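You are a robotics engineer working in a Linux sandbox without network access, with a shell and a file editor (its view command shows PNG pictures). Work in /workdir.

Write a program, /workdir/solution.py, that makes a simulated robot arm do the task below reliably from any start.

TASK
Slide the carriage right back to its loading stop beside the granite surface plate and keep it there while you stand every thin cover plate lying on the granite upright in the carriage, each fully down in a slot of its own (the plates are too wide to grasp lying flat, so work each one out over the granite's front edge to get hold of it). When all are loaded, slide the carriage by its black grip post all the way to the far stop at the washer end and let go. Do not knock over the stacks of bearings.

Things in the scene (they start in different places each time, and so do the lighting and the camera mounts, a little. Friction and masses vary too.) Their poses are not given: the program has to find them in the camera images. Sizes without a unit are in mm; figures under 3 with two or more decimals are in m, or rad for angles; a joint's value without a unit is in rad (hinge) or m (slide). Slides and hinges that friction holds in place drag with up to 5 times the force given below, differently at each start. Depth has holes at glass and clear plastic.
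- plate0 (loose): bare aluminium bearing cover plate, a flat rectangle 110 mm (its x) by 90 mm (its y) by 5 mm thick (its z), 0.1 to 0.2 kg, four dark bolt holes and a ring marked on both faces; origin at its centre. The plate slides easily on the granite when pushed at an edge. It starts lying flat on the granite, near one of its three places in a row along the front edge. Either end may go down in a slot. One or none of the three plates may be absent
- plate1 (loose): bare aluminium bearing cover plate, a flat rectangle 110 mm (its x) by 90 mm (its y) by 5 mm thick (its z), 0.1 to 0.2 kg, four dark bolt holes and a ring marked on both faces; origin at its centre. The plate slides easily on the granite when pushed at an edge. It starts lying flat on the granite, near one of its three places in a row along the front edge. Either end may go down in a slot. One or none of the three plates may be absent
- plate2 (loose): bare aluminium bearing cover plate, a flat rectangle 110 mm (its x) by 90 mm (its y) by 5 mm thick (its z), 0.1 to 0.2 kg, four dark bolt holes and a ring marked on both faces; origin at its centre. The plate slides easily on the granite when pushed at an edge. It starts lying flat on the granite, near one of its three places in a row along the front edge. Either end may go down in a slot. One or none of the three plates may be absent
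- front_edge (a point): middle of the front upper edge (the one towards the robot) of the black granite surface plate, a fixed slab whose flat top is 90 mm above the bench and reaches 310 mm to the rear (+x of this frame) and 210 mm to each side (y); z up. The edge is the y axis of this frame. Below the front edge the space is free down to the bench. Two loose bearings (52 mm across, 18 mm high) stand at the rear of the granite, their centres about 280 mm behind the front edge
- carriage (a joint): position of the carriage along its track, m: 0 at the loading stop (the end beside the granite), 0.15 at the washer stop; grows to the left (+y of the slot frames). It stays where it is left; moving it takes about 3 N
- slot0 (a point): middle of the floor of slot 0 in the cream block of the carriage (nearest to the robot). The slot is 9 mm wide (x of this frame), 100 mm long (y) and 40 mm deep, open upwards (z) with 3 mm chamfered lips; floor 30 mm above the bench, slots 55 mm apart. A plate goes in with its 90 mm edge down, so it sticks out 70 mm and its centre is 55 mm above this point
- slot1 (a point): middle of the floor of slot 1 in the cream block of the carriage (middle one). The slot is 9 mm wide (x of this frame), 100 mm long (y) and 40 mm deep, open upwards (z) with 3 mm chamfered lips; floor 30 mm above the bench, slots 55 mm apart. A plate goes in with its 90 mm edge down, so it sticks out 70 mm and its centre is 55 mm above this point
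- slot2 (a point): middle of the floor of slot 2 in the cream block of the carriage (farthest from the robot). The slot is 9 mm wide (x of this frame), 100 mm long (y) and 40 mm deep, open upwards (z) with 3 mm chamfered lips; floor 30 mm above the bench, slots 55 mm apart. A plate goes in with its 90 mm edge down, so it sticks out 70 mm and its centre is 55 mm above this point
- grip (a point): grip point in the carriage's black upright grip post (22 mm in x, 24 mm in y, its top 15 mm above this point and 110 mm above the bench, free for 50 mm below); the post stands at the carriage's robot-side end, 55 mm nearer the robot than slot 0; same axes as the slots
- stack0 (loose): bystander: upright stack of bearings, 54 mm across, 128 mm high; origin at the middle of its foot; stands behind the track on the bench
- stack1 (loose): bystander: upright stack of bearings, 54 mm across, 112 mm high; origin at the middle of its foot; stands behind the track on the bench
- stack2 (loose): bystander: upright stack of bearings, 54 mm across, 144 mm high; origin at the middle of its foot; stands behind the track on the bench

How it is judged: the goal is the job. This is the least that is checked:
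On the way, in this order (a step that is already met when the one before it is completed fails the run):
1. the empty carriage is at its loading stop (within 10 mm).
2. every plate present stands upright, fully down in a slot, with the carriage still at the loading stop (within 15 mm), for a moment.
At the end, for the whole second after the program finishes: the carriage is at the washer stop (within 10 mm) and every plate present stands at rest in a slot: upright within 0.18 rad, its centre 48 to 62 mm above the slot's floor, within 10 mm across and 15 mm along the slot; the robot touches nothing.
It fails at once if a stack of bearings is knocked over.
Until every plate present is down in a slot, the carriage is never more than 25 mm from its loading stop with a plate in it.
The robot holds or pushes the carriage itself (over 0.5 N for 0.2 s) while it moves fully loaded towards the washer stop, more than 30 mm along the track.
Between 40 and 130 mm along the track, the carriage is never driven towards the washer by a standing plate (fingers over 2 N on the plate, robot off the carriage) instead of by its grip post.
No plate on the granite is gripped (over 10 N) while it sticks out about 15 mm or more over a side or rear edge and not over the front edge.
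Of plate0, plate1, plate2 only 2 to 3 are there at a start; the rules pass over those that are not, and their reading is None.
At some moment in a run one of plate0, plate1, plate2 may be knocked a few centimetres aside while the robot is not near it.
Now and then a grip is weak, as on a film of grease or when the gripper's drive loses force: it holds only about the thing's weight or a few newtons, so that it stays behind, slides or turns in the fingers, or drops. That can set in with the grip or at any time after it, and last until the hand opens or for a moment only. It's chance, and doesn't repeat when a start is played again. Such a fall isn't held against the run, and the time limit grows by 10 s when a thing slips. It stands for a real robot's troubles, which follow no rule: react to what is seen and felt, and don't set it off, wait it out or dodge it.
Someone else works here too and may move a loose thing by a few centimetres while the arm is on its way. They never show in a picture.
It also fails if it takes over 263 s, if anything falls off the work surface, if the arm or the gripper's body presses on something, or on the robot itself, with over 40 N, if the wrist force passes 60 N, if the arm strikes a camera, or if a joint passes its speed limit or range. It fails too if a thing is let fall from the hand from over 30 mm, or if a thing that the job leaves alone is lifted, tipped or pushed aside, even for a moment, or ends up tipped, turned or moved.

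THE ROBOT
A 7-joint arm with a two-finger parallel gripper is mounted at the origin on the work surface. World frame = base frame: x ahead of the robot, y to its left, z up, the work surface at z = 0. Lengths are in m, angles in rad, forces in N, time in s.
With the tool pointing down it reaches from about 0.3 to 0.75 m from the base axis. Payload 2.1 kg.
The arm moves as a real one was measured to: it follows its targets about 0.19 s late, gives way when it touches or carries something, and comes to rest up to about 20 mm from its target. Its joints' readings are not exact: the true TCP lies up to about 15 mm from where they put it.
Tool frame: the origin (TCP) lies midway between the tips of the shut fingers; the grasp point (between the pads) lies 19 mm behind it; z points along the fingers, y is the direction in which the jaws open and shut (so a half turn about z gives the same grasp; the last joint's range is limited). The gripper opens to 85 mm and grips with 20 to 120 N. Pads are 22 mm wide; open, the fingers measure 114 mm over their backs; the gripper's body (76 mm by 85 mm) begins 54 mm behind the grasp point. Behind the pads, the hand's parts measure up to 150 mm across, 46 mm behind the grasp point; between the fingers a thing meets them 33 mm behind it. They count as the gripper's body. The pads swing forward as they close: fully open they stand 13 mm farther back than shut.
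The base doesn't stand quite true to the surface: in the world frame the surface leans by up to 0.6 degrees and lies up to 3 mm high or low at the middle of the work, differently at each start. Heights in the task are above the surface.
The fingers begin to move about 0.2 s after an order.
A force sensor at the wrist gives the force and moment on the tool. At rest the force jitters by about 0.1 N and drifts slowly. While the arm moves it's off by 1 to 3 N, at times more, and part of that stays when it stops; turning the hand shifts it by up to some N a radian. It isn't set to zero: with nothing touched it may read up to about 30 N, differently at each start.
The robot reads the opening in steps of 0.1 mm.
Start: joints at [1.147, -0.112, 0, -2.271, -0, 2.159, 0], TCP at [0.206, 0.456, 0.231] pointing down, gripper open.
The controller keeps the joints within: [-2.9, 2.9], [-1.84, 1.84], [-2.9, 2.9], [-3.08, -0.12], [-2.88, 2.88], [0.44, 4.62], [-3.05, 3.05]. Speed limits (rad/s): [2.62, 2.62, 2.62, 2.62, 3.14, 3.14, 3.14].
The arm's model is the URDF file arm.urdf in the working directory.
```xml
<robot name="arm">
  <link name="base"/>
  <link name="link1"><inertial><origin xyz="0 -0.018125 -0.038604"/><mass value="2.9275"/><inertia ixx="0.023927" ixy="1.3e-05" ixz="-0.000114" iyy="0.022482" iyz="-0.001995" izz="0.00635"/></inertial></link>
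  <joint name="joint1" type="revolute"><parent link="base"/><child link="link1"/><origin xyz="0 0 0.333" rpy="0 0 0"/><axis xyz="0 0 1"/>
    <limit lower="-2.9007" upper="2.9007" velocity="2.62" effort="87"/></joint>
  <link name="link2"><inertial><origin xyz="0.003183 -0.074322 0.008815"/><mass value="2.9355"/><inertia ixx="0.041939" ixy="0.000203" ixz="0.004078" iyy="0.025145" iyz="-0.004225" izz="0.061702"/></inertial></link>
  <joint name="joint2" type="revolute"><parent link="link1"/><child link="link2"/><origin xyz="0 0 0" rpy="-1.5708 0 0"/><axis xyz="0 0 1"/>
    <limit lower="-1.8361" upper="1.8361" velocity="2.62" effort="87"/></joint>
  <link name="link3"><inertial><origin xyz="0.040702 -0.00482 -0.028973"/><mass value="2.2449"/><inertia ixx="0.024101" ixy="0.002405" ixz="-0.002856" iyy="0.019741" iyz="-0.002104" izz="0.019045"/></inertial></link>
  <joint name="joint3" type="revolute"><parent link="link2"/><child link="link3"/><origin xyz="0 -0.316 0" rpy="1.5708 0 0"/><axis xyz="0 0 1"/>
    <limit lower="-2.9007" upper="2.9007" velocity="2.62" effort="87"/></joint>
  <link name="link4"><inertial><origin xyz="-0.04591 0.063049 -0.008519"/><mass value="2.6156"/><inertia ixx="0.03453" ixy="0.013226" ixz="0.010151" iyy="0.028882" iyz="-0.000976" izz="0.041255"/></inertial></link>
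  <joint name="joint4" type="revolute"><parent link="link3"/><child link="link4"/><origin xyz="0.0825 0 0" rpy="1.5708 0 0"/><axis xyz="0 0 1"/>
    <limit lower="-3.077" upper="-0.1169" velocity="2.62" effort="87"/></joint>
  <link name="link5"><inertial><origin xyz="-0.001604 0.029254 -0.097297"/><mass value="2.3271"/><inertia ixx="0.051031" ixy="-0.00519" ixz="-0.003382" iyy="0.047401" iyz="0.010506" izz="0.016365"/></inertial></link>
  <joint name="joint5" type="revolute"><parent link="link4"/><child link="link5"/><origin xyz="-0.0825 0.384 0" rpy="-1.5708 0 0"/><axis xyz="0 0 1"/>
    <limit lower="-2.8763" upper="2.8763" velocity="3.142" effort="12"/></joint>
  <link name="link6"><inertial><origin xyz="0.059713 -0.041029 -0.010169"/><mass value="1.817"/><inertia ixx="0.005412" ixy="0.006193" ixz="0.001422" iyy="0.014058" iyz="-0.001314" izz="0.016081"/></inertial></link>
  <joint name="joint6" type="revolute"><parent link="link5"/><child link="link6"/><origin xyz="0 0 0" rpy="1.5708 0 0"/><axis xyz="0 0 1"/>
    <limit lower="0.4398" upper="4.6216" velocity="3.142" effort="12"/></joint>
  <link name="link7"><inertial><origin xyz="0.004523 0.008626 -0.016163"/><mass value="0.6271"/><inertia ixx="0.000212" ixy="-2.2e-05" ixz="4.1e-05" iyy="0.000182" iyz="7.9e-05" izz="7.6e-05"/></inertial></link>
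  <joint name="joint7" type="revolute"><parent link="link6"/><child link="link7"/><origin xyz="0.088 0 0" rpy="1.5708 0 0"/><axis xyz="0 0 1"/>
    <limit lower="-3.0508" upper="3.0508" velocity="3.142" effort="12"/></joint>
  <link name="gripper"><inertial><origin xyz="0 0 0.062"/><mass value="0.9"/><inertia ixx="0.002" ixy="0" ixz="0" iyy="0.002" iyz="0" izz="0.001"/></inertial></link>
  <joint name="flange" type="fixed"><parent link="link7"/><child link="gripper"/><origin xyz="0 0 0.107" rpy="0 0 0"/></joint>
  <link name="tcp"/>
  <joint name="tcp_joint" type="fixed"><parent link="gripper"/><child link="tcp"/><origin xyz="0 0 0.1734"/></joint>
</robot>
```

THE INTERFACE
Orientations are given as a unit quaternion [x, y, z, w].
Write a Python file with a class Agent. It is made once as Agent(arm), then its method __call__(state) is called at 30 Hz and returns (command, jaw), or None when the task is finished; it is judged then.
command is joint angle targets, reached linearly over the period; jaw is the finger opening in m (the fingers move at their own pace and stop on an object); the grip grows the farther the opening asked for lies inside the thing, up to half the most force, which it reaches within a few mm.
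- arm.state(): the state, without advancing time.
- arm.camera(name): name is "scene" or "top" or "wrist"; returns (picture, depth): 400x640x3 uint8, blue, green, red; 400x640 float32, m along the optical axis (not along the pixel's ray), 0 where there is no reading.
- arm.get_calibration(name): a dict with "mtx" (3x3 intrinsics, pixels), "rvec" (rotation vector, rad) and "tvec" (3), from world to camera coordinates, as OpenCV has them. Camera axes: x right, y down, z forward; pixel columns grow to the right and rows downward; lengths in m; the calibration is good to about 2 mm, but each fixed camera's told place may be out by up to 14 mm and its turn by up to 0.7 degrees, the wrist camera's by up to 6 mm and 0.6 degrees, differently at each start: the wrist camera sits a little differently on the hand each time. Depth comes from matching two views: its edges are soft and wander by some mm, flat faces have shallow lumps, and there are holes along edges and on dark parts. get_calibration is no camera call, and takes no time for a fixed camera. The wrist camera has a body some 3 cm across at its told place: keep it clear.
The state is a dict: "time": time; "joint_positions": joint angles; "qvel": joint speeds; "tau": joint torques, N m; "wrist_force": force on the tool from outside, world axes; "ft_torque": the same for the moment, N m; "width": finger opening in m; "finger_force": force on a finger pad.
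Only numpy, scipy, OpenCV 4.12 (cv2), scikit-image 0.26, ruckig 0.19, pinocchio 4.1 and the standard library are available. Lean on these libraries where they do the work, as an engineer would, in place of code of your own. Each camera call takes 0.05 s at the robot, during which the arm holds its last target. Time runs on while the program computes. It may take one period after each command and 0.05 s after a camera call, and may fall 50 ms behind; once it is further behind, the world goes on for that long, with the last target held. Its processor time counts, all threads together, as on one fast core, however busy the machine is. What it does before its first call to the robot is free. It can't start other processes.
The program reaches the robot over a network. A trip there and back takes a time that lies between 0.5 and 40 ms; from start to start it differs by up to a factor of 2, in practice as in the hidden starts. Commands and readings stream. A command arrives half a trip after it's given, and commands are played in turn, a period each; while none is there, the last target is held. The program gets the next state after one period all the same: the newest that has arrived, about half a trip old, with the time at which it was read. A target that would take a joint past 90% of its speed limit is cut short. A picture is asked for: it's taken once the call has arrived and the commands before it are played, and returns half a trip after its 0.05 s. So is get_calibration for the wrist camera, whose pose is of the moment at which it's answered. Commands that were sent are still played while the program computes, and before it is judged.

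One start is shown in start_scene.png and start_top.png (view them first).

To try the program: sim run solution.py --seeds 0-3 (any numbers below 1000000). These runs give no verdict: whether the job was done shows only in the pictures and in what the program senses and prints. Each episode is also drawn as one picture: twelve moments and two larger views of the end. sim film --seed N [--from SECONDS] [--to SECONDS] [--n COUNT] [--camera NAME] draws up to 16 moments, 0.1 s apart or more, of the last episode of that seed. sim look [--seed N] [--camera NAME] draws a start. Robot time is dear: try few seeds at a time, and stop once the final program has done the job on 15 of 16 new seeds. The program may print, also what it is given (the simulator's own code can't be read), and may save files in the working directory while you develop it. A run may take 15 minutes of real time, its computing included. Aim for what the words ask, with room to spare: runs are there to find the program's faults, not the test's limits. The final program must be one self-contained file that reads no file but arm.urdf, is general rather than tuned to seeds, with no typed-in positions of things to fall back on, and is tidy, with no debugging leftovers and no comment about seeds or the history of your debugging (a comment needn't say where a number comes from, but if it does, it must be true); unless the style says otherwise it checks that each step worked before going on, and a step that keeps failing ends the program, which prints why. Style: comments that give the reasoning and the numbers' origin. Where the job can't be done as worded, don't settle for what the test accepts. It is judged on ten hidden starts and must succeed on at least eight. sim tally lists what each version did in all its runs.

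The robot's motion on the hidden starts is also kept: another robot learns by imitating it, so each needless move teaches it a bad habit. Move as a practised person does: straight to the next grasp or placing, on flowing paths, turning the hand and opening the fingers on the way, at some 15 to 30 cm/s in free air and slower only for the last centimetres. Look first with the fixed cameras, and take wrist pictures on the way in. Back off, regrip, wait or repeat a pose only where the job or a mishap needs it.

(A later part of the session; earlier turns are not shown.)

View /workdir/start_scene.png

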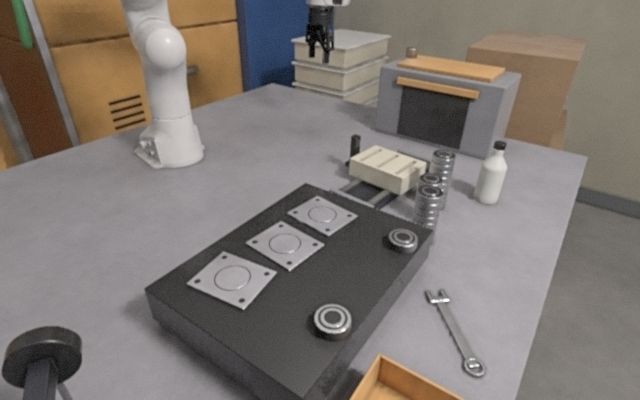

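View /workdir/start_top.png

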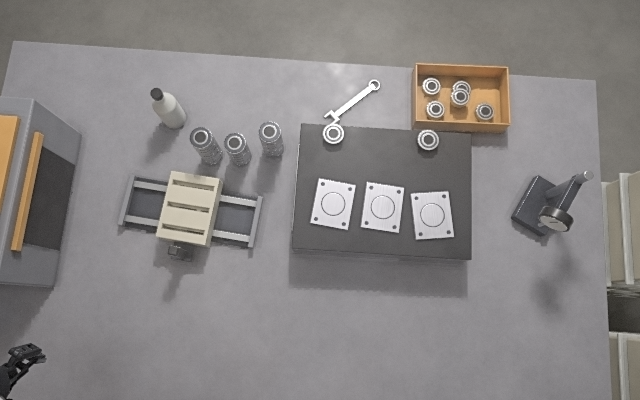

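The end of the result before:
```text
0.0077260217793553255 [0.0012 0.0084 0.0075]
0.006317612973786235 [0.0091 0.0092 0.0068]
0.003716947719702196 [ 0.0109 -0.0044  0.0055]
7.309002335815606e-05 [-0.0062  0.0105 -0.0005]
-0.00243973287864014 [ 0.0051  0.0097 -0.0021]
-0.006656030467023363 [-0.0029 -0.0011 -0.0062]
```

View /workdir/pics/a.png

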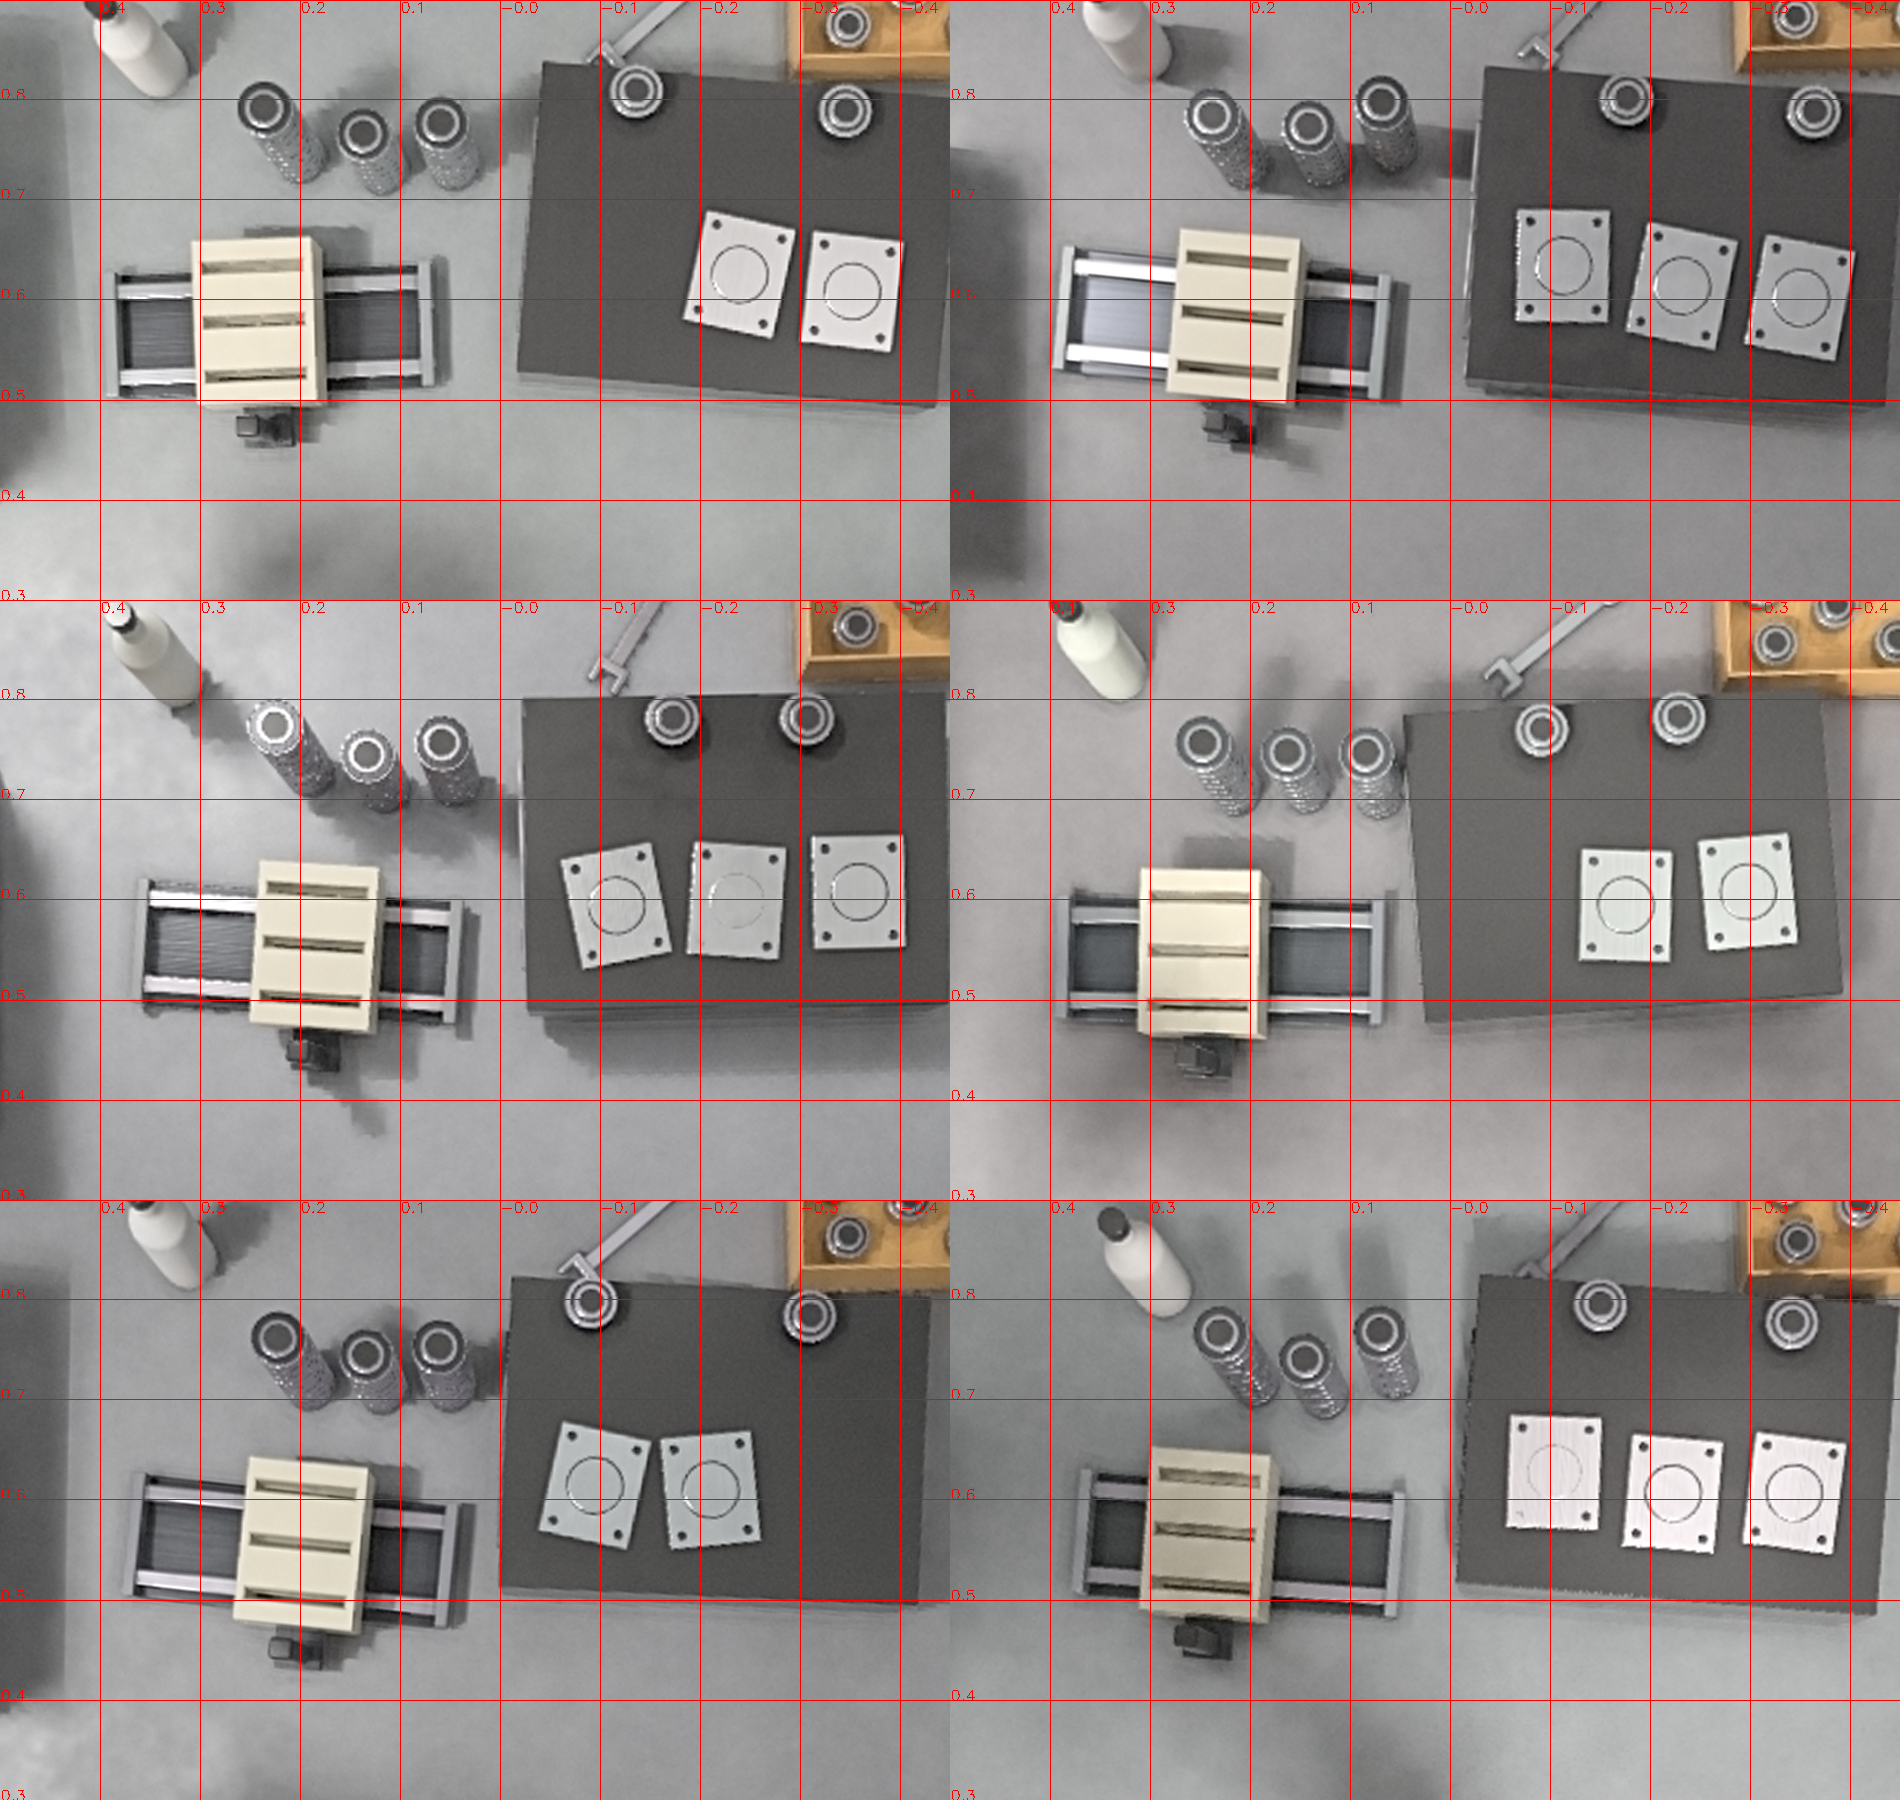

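```bash
cd /workdir; cat > dev/k.py <<'E'
import numpy as np, pinocchio as pin
from scipy.optimize import least_squares
np.set_printoptions(precision=2,suppress=True,linewidth=160)
m=pin.buildModelFromUrdf('arm.urdf');D=m.createData();F=m.getFrameId('tcp')
LO=np.array([-2.9,-1.84,-2.9,-3.08,-2.88,.44,-3.05]);HI=np.array([2.9,1.84,2.9,-.12,2.88,4.62,3.05])
def fk(q):
    pin.framesForwardKinematics(m,D,q);return D.oMf[F].homogeneous.copy()
caps=[(0,[-.09,0,.06],[0,0,.06],.075),(1,[0,0,-.333],[0,0,-.05],.065),(2,[0,0,-.06],[0,0,.06],.06),(3,[0,0,-.22],[0,0,-.07],.06),(4,[0,0,-.06],[0,0,.06],.06),(5,[0,0,-.31],[0,0,-.21],.06),(5,[0,.08,-.2],[0,.08,-.02],.035),(6,[0,0,-.07],[0,0,.01],.05),(7,[0,0,-.05],[0,0,.08],.045),(7,[0,0,.11],[0,0,.19],.045)]
def clear(q):
    fk(q);S=[]
    for j,a,b,r in caps:
        p=np.linspace(a,b,8);T=D.oMi[j].homogeneous;S.append((j,p@T[:3,:3].T+T[:3,3],r))
    tb=min(p[:,2].min()-r for j,p,r in S if j>2)
    sc=min(np.linalg.norm(p[:,None]-p2[None],axis=2).min()-r-r2 for j,p,r in S for j2,p2,r2 in S if j<=2 and j2>=5)
    return tb,sc
def ik(T,q0,w=.003,ref=None):
    ref=q0 if ref is None else ref
    def f(q):
        A=fk(q);return np.r_[A[:3,3]-T[:3,3],.3*pin.log3(T[:3,:3].T@A[:3,:3]),w*(q-ref)]
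    r=least_squares(f,np.clip(q0,LO+.13,HI-.13),bounds=(LO+.12,HI-.12));return r.x,np.linalg.norm(r.fun[:6])
def pose(p,z,y):
    T=np.eye(4);T[:3,2]=z;T[:3,1]=y;T[:3,0]=np.cross(y,z);T[:3,3]=p;return T
if __name__=='__main__':
  for y in(-.06,-.2,-.36):
    q,e=ik(pose([.68,y,.09],[0,0,-1],[0,-1,0]),np.array([-.2,.6,0,-1.7,0,2.3,0]));print('pull',q,e)
    for a in (0,15,30,45):
      a=np.radians(a)
      for x in(.44,.5):
        q,e=ik(pose([x,y,.0925],[np.cos(a),np.sin(a),0],[0,0,1]),np.array([-.7,.3,0,-2.6,2.3,1.5,0]));print(y,round(np.degrees(a)),x,q,round(e,4),np.round(clear(q),3))
  for s in (1,-1):
    q,e=ik(pose([.56,.14,.12],[0,0,-1],[s,0,0]),np.array([.2,.4,0,-2,0,2.3,-s*1.5]));print('ins',s,q,e)
E
python dev/k.py
```

```text
pull [-0.13  0.59  0.05 -1.66 -0.04  2.25 -0.06] 5.111048208568144e-06
-0.06 0 0.44 [-1.    0.57  0.36 -2.94  2.46  1.42  1.2 ] 0.0001 [0.05 0.01]
-0.06 0 0.5 [-0.97  0.59  0.48 -2.82  2.6   1.53  1.24] 0.0001 [0.05 0.06]
-0.06 15 0.44 [-0.85  0.5   0.12 -2.84  2.13  1.51  1.37] 0.0001 [0.05 0.07]
-0.06 15 0.5 [-0.82  0.52  0.23 -2.72  2.27  1.6   1.43] 0.0001 [0.05 0.11]
-0.06 30 0.44 [-0.76  0.51 -0.03 -2.69  1.83  1.54  1.52] 0.0001 [0.05 0.15]
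-0.06 30 0.5 [-0.73  0.54  0.06 -2.58  1.94  1.61  1.58] 0.0001 [0.05 0.19]
-0.06 45 0.44 [-0.67  0.56 -0.14 -2.51  1.58  1.5   1.64] 0.0001 [0.05 0.21]
-0.06 45 0.5 [-0.64  0.6  -0.07 -2.4   1.67  1.55  1.72] 0.0001 [0.05 0.24]
pull [-0.3   0.67  0.02 -1.53 -0.02  2.2  -0.28] 2.4164049659988545e-05
-0.2 0 0.44 [-0.97  0.5   0.04 -2.75  2.21  1.52  1.47] 0.0001 [0.05 0.11]
-0.2 0 0.5 [-0.94  0.53  0.16 -2.65  2.35  1.61  1.49] 0.0001 [0.05 0.14]
-0.2 15 0.44 [-0.9   0.54 -0.11 -2.6   1.89  1.52  1.6 ] 0.0001 [0.05 0.19]
-0.2 15 0.5 [-0.86  0.56 -0.   -2.5   2.02  1.6   1.64] 0.0001 [0.05 0.22]
-0.2 30 0.44 [-0.82  0.61 -0.22 -2.41  1.64  1.46  1.71] 0.0001 [0.05 0.23]
-0.2 30 0.5 [-0.78  0.64 -0.13 -2.31  1.74  1.53  1.78] 0.0001 [0.05 0.25]
-0.2 45 0.44 [-0.73  0.71 -0.3  -2.19  1.44  1.34  1.8 ] 0.0001 [0.05 0.26]
-0.2 45 0.5 [-0.7   0.75 -0.24 -2.09  1.53  1.39  1.88] 0.0001 [0.05 0.28]
pull [-0.49  0.91  0.   -1.11 -0.    2.02 -0.49] 0.00010450583804080546
-0.36 0 0.44 [-1.02  0.6  -0.11 -2.4   2.03  1.58  1.72] 0.0001 [0.05 0.23]
-0.36 0 0.5 [-0.98  0.63 -0.02 -2.31  2.13  1.67  1.74] 0.0001 [0.05 0.25]
-0.36 15 0.44 [-0.96  0.7  -0.23 -2.2   1.77  1.47  1.85] 0.0001 [0.05 0.26]
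-0.36 15 0.5 [-0.92  0.72 -0.15 -2.12  1.86  1.56  1.89] 0.0001 [0.05 0.27]
-0.36 30 0.44 [-0.91  0.82 -0.32 -1.96  1.58  1.32  1.95] 0.0001 [0.05 0.28]
-0.36 30 0.5 [-0.87  0.85 -0.26 -1.88  1.66  1.4   2.01] 0.0001 [0.05 0.29]
-0.36 45 0.44 [-0.87  0.98 -0.39 -1.67  1.45  1.15  2.03] 0.0001 [0.05 0.3 ]
-0.36 45 0.5 [-0.83  1.02 -0.34 -1.57  1.53  1.21  2.11] 0.0002 [0.05 0.3 ]
ins 1 [ 0.25  0.26 -0.   -2.1   0.    2.37 -1.33] 1.5209685606725656e-05
ins -1 [ 0.26  0.26 -0.02 -2.1   0.01  2.37  1.81] 2.0669932640392945e-05
```

```bash
cd /workdir; cat > dev/ex.py <<'E'
import numpy as np, pickle, os, pinocchio as pin
exec(open('dev/k.py').read().split("if __name__")[0])
def Z(p,y,q0): return ik(pose(p,[0,0,-1],y),np.array(q0,float))[0]
def H(p,a,q0=[-.9,.54,-.1,-2.6,1.9,1.5,1.6]): return ik(pose(p,[np.cos(a),np.sin(a),0],[0,0,1]),np.array(q0))[0]
W=[(Z([.47,.28,.2],[0,-1,0],[.5,0,0,-2.2,0,2.2,.5]),1.5,.085),
   (Z([.47,.22,.16],[0,-1,0],[.5,0,0,-2.2,0,2.2,.5]),1.,.06),
   (Z([.66,-.22,.2],[0,-1,0],[-.3,.5,0,-1.6,0,2.2,-.3]),2.5,.05),
   (Z([.68,-.22,.14],[0,-1,0],[-.3,.5,0,-1.6,0,2.2,-.3]),1.5,.05),
   (Z([.58,-.22,.14],[0,-1,0],[-.3,.5,0,-1.6,0,2.2,-.3]),2.5,.05),
   (Z([.5,-.22,.25],[0,-1,0],[-.3,.5,0,-1.6,0,2.2,-.3]),1.2,.0),
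   (H([.44,-.24,.25],.26),2.5,.04),
   (H([.44,-.24,.15],.26),1.2,.04),
   (H([.44,-.24,.12],.26),1.2,.04),
   (H([.47,-.22,.25],.26),1.2,.0),
   (Z([.56,.2,.25],[1,0,0],[.25,.26,0,-2.1,0,2.37,-1.33]),3,.0),
   (Z([.56,.2,.18],[1,0,0],[.25,.26,0,-2.1,0,2.37,-1.33]),1.2,.025)]
class Agent:
    def __init__(s, arm):
        s.arm=arm;s.log=[];s.pics=[];s.g=s.run()
    def run(s):
        q=s.st['joint_positions'].copy()
        for n in('top','scene','wrist'): s.pics.append((n,s.arm.camera(n),s.arm.get_calibration(n),s.arm.state()))
        for q1,T,j in W:
            n=int(T*30)
            for i in range(1,n+1):
                u=i/n;yield q+(q1-q)*u**3*(10-15*u+6*u*u),j
            q=q1
            for i in range(24): yield q,j
            s.pics.append(('wrist',s.arm.camera('wrist'),s.arm.get_calibration('wrist'),s.arm.state()))
        for i in range(150):
            yield q+.03*np.sin(i/150*4*np.pi),j
    def __call__(s, st):
        s.st=st
        c=next(s.g,None)
        if c is None: pickle.dump((s.log,s.pics),open('data/ex%d.pkl'%len([f for f in os.listdir('data') if f[:2]=='ex']),'wb'))
        else: s.log.append((st,c))
        return c
E
sim run dev/ex.py --seeds 1; sim run dev/ex.py --seeds 2; ls pics data; python -c "import matplotlib"
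```

```text
seed 1: ran (37.8 s)
  peaks (forces smoothed over 0.04 s; joint_speed as a share of its limit): {'wrist_N': 1.4, 'joint_speed': 0.63}
seed 1 drawn, picture: /workdir/pics/film_7_1.png
1 run
seed 2: ran (37.96 s)
  peaks (forces smoothed over 0.04 s; joint_speed as a share of its limit): {'wrist_N': 1.4, 'joint_speed': 0.63}
seed 2 drawn, picture: /workdir/pics/film_8_2.png
1 run
data:
cap0_5897.pkl
cap1_1034.pkl
cap2_7027.pkl
cap3_2845.pkl
cap4_796.pkl
cap5_10482.pkl
ex0.pkl
ex1.pkl

pics:
a.png
b.png
c.png
film_7_1.png
film_8_2.png
Traceback (most recent call last):
  File "<string>", line 1, in <module>
    import matplotlib
ModuleNotFoundError: No module named 'matplotlib'
```

```bash
cd /workdir; cat > dev/a.py <<'E'
import pickle,cv2,sys
from k import *
np.set_printoptions(precision=3,suppress=True,linewidth=160)
for f in ('ex0','ex1'):
    log,pics=pickle.load(open(f'data/{f}.pkl','rb'))
    ims=[p[1][0] for p in pics[3:]]
    cv2.imwrite(f'pics/{f}.png',np.vstack([np.hstack(ims[i:i+3]) for i in range(0,12,3)]))
    t=np.array([s['time'] for s,c in log]);q=np.array([s['joint_positions'] for s,c in log]);c=np.array([c[0] for s,c in log]);v=np.array([s['qvel'] for s,c in log]);tau=np.array([s['tau'] for s,c in log]);Fw=np.array([s['wrist_force'] for s,c in log])
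    for i in np.where(np.diff(t)>.06)[0]:
        print(i,round(t[i+1]-t[i],3),c[i]-q[i],(fk(c[i])-fk(q[i]))[:3,3]*1e3,Fw[i], log[i][0]['width'])
    for j in range(7):
        best=None
        for d in range(0,4):
            e=c[3-d:len(c)-d-1,j]-q[4:,j];vv=v[4:,j];mk=abs(vv)>.02
            a=np.gradient(v[:,j],t)[4:]
            A=np.c_[vv,np.sign(vv),a,np.ones(len(e))][mk];x=np.linalg.lstsq(A,e[mk])[0];r=np.std(A@x-e[mk])
            if best is None or r<best[0]:best=(r,d,x)
        print(j,'%.4f'%best[0],best[1],np.round(best[2]*1e3,1))
E
python dev/a.py
```

View /workdir/pics/ex0.png

View /workdir/pics/film_7_1.png

```text
0 0.258 [-0.  0.  0.  0. -0.  0.  0.] [ 0.032 -0.009 -0.003] [ 0.784 -5.426 -2.406] 0.085386
69 0.133 [-0.01   0.009  0.011  0.015 -0.001  0.009  0.021] [6.737 4.412 2.446] [-2.313 -5.521 -2.604] 0.08504400000000001
123 0.133 [-0.003 -0.017 -0.001 -0.019  0.002  0.022 -0.02 ] [ 0.982 -1.811  2.817] [-2.51  -5.286 -2.389] 0.059964
222 0.133 [-0.012  0.012  0.012  0.035  0.003 -0.037 -0.017] [ 0.899 -0.242  4.345] [-2.636 -5.377 -2.168] 0.050046
291 0.133 [-0.006  0.01   0.008  0.019  0.002  0.008 -0.007] [ 8.16  -1.087  2.599] [-2.68  -5.495 -2.262] 0.050046
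390 0.133 [-0.002 -0.032 -0.004 -0.036  0.009  0.025 -0.023] [-4.127 -0.971  6.532] [-1.932 -5.444 -2.235] 0.050046
450 0.133 [-0.003 -0.02  -0.002 -0.012  0.    -0.014 -0.02 ] [-7.464  0.104  4.199] [-2.325 -5.811 -2.496] 0.0
549 0.125 [-0.008 -0.012 -0.004 -0.014  0.015 -0.033  0.008] [-1.978 -0.511 10.892] [-3.1   -5.024 -2.274] 0.040014
609 0.125 [ 0.001  0.004 -0.009  0.001  0.012 -0.035 -0.024] [ 1.307 -3.887  7.945] [-2.691 -5.134 -1.658] 0.040014
669 0.125 [-0.001  0.011 -0.007  0.004  0.013 -0.038 -0.028] [ 1.332 -4.275  6.135] [-2.718 -4.984 -1.849] 0.040014
729 0.125 [ 0.006 -0.027  0.005 -0.015  0.021  0.018  0.012] [0.764 0.659 5.061] [-2.565 -4.942 -1.917] 0.0
843 0.125 [ 0.001  0.012 -0.     0.019 -0.015  0.013 -0.012] [10.372  0.847  3.036] [ 1.613 -4.46  -2.778] 0.0
903 0.125 [ 0.006 -0.011 -0.006 -0.014 -0.014  0.026 -0.01 ] [ 3.307 -1.228  2.15 ] [ 1.976 -4.708 -2.459] 0.024966000000000002
0 0.0028 3 [117.7   4.    7.1  -1. ]
1 0.0067 3 [163.7  21.6  17.2 -11.7]
2 0.0024 0 [150.1   3.6  16.6  -0.4]
3 0.0144 1 [215.3  20.5  20.8  -1.5]
4 0.0030 3 [107.7  13.   -0.6   1.2]
5 0.0109 2 [136.3  24.3  10.2  -5.9]
6 0.0071 0 [214.7  18.2  17.3   0.5]
0 0.283 [-0.  0.  0.  0. -0.  0.  0.] [ 0.032 -0.009 -0.003] [-0.224 -1.972 -8.027] 0.085386
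69 0.142 [-0.01   0.009  0.011  0.015 -0.001  0.009  0.021] [6.741 4.413 2.438] [-1.274 -2.865 -8.131] 0.08504400000000001
123 0.142 [-0.003 -0.017 -0.001 -0.019  0.002  0.022 -0.02 ] [ 1.001 -1.803  2.817] [-1.387 -2.645 -7.408] 0.059964
222 0.142 [-0.012  0.012  0.012  0.035  0.003 -0.037 -0.017] [ 0.905 -0.23   4.34 ] [-1.705 -2.315 -8.05 ] 0.050046
291 0.133 [-0.006  0.01   0.008  0.019  0.002  0.008 -0.007] [ 8.163 -1.087  2.602] [-1.37  -2.608 -8.31 ] 0.050046
390 0.142 [-0.002 -0.032 -0.004 -0.036  0.009  0.025 -0.023] [-4.124 -0.965  6.537] [-1.181 -2.862 -7.831] 0.050046
450 0.142 [-0.003 -0.02  -0.002 -0.012  0.    -0.014 -0.02 ] [-7.465  0.117  4.201] [-0.994 -2.49  -7.623] 0.0
549 0.142 [-0.008 -0.012 -0.004 -0.013  0.015 -0.033  0.008] [-1.972 -0.504 10.881] [-1.573 -1.5   -7.429] 0.040014
609 0.142 [ 0.001  0.004 -0.009  0.001  0.012 -0.035 -0.024] [ 1.297 -3.901  7.945] [-1.925 -1.437 -7.418] 0.040014
669 0.133 [-0.001  0.011 -0.007  0.004  0.013 -0.038 -0.028] [ 1.323 -4.289  6.138] [-1.635 -1.579 -7.061] 0.040014
729 0.142 [ 0.006 -0.027  0.005 -0.015  0.021  0.018  0.012] [0.774 0.668 5.062] [-1.712 -1.751 -7.382] 0.0
843 0.142 [ 0.001  0.012 -0.     0.019 -0.015  0.013 -0.012] [10.373  0.857  3.027] [-0.196 -1.874 -7.908] 0.0
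903 0.142 [ 0.006 -0.011 -0.006 -0.014 -0.014  0.026 -0.01 ] [ 3.32  -1.224  2.143] [ 0.122 -1.641 -7.839] 0.024966000000000002
0 0.0028 3 [117.6   4.    7.1  -1. ]
1 0.0067 3 [163.7  21.6  17.2 -11.7]
2 0.0024 0 [151.2   3.5  16.7  -0.4]
3 0.0144 1 [215.1  20.5  20.8  -1.5]
4 0.0030 3 [107.6  13.1  -0.6   1.2]
5 0.0109 2 [136.3  24.3  10.2  -6. ]
6 0.0071 0 [214.7  18.3  17.3   0.5]
```

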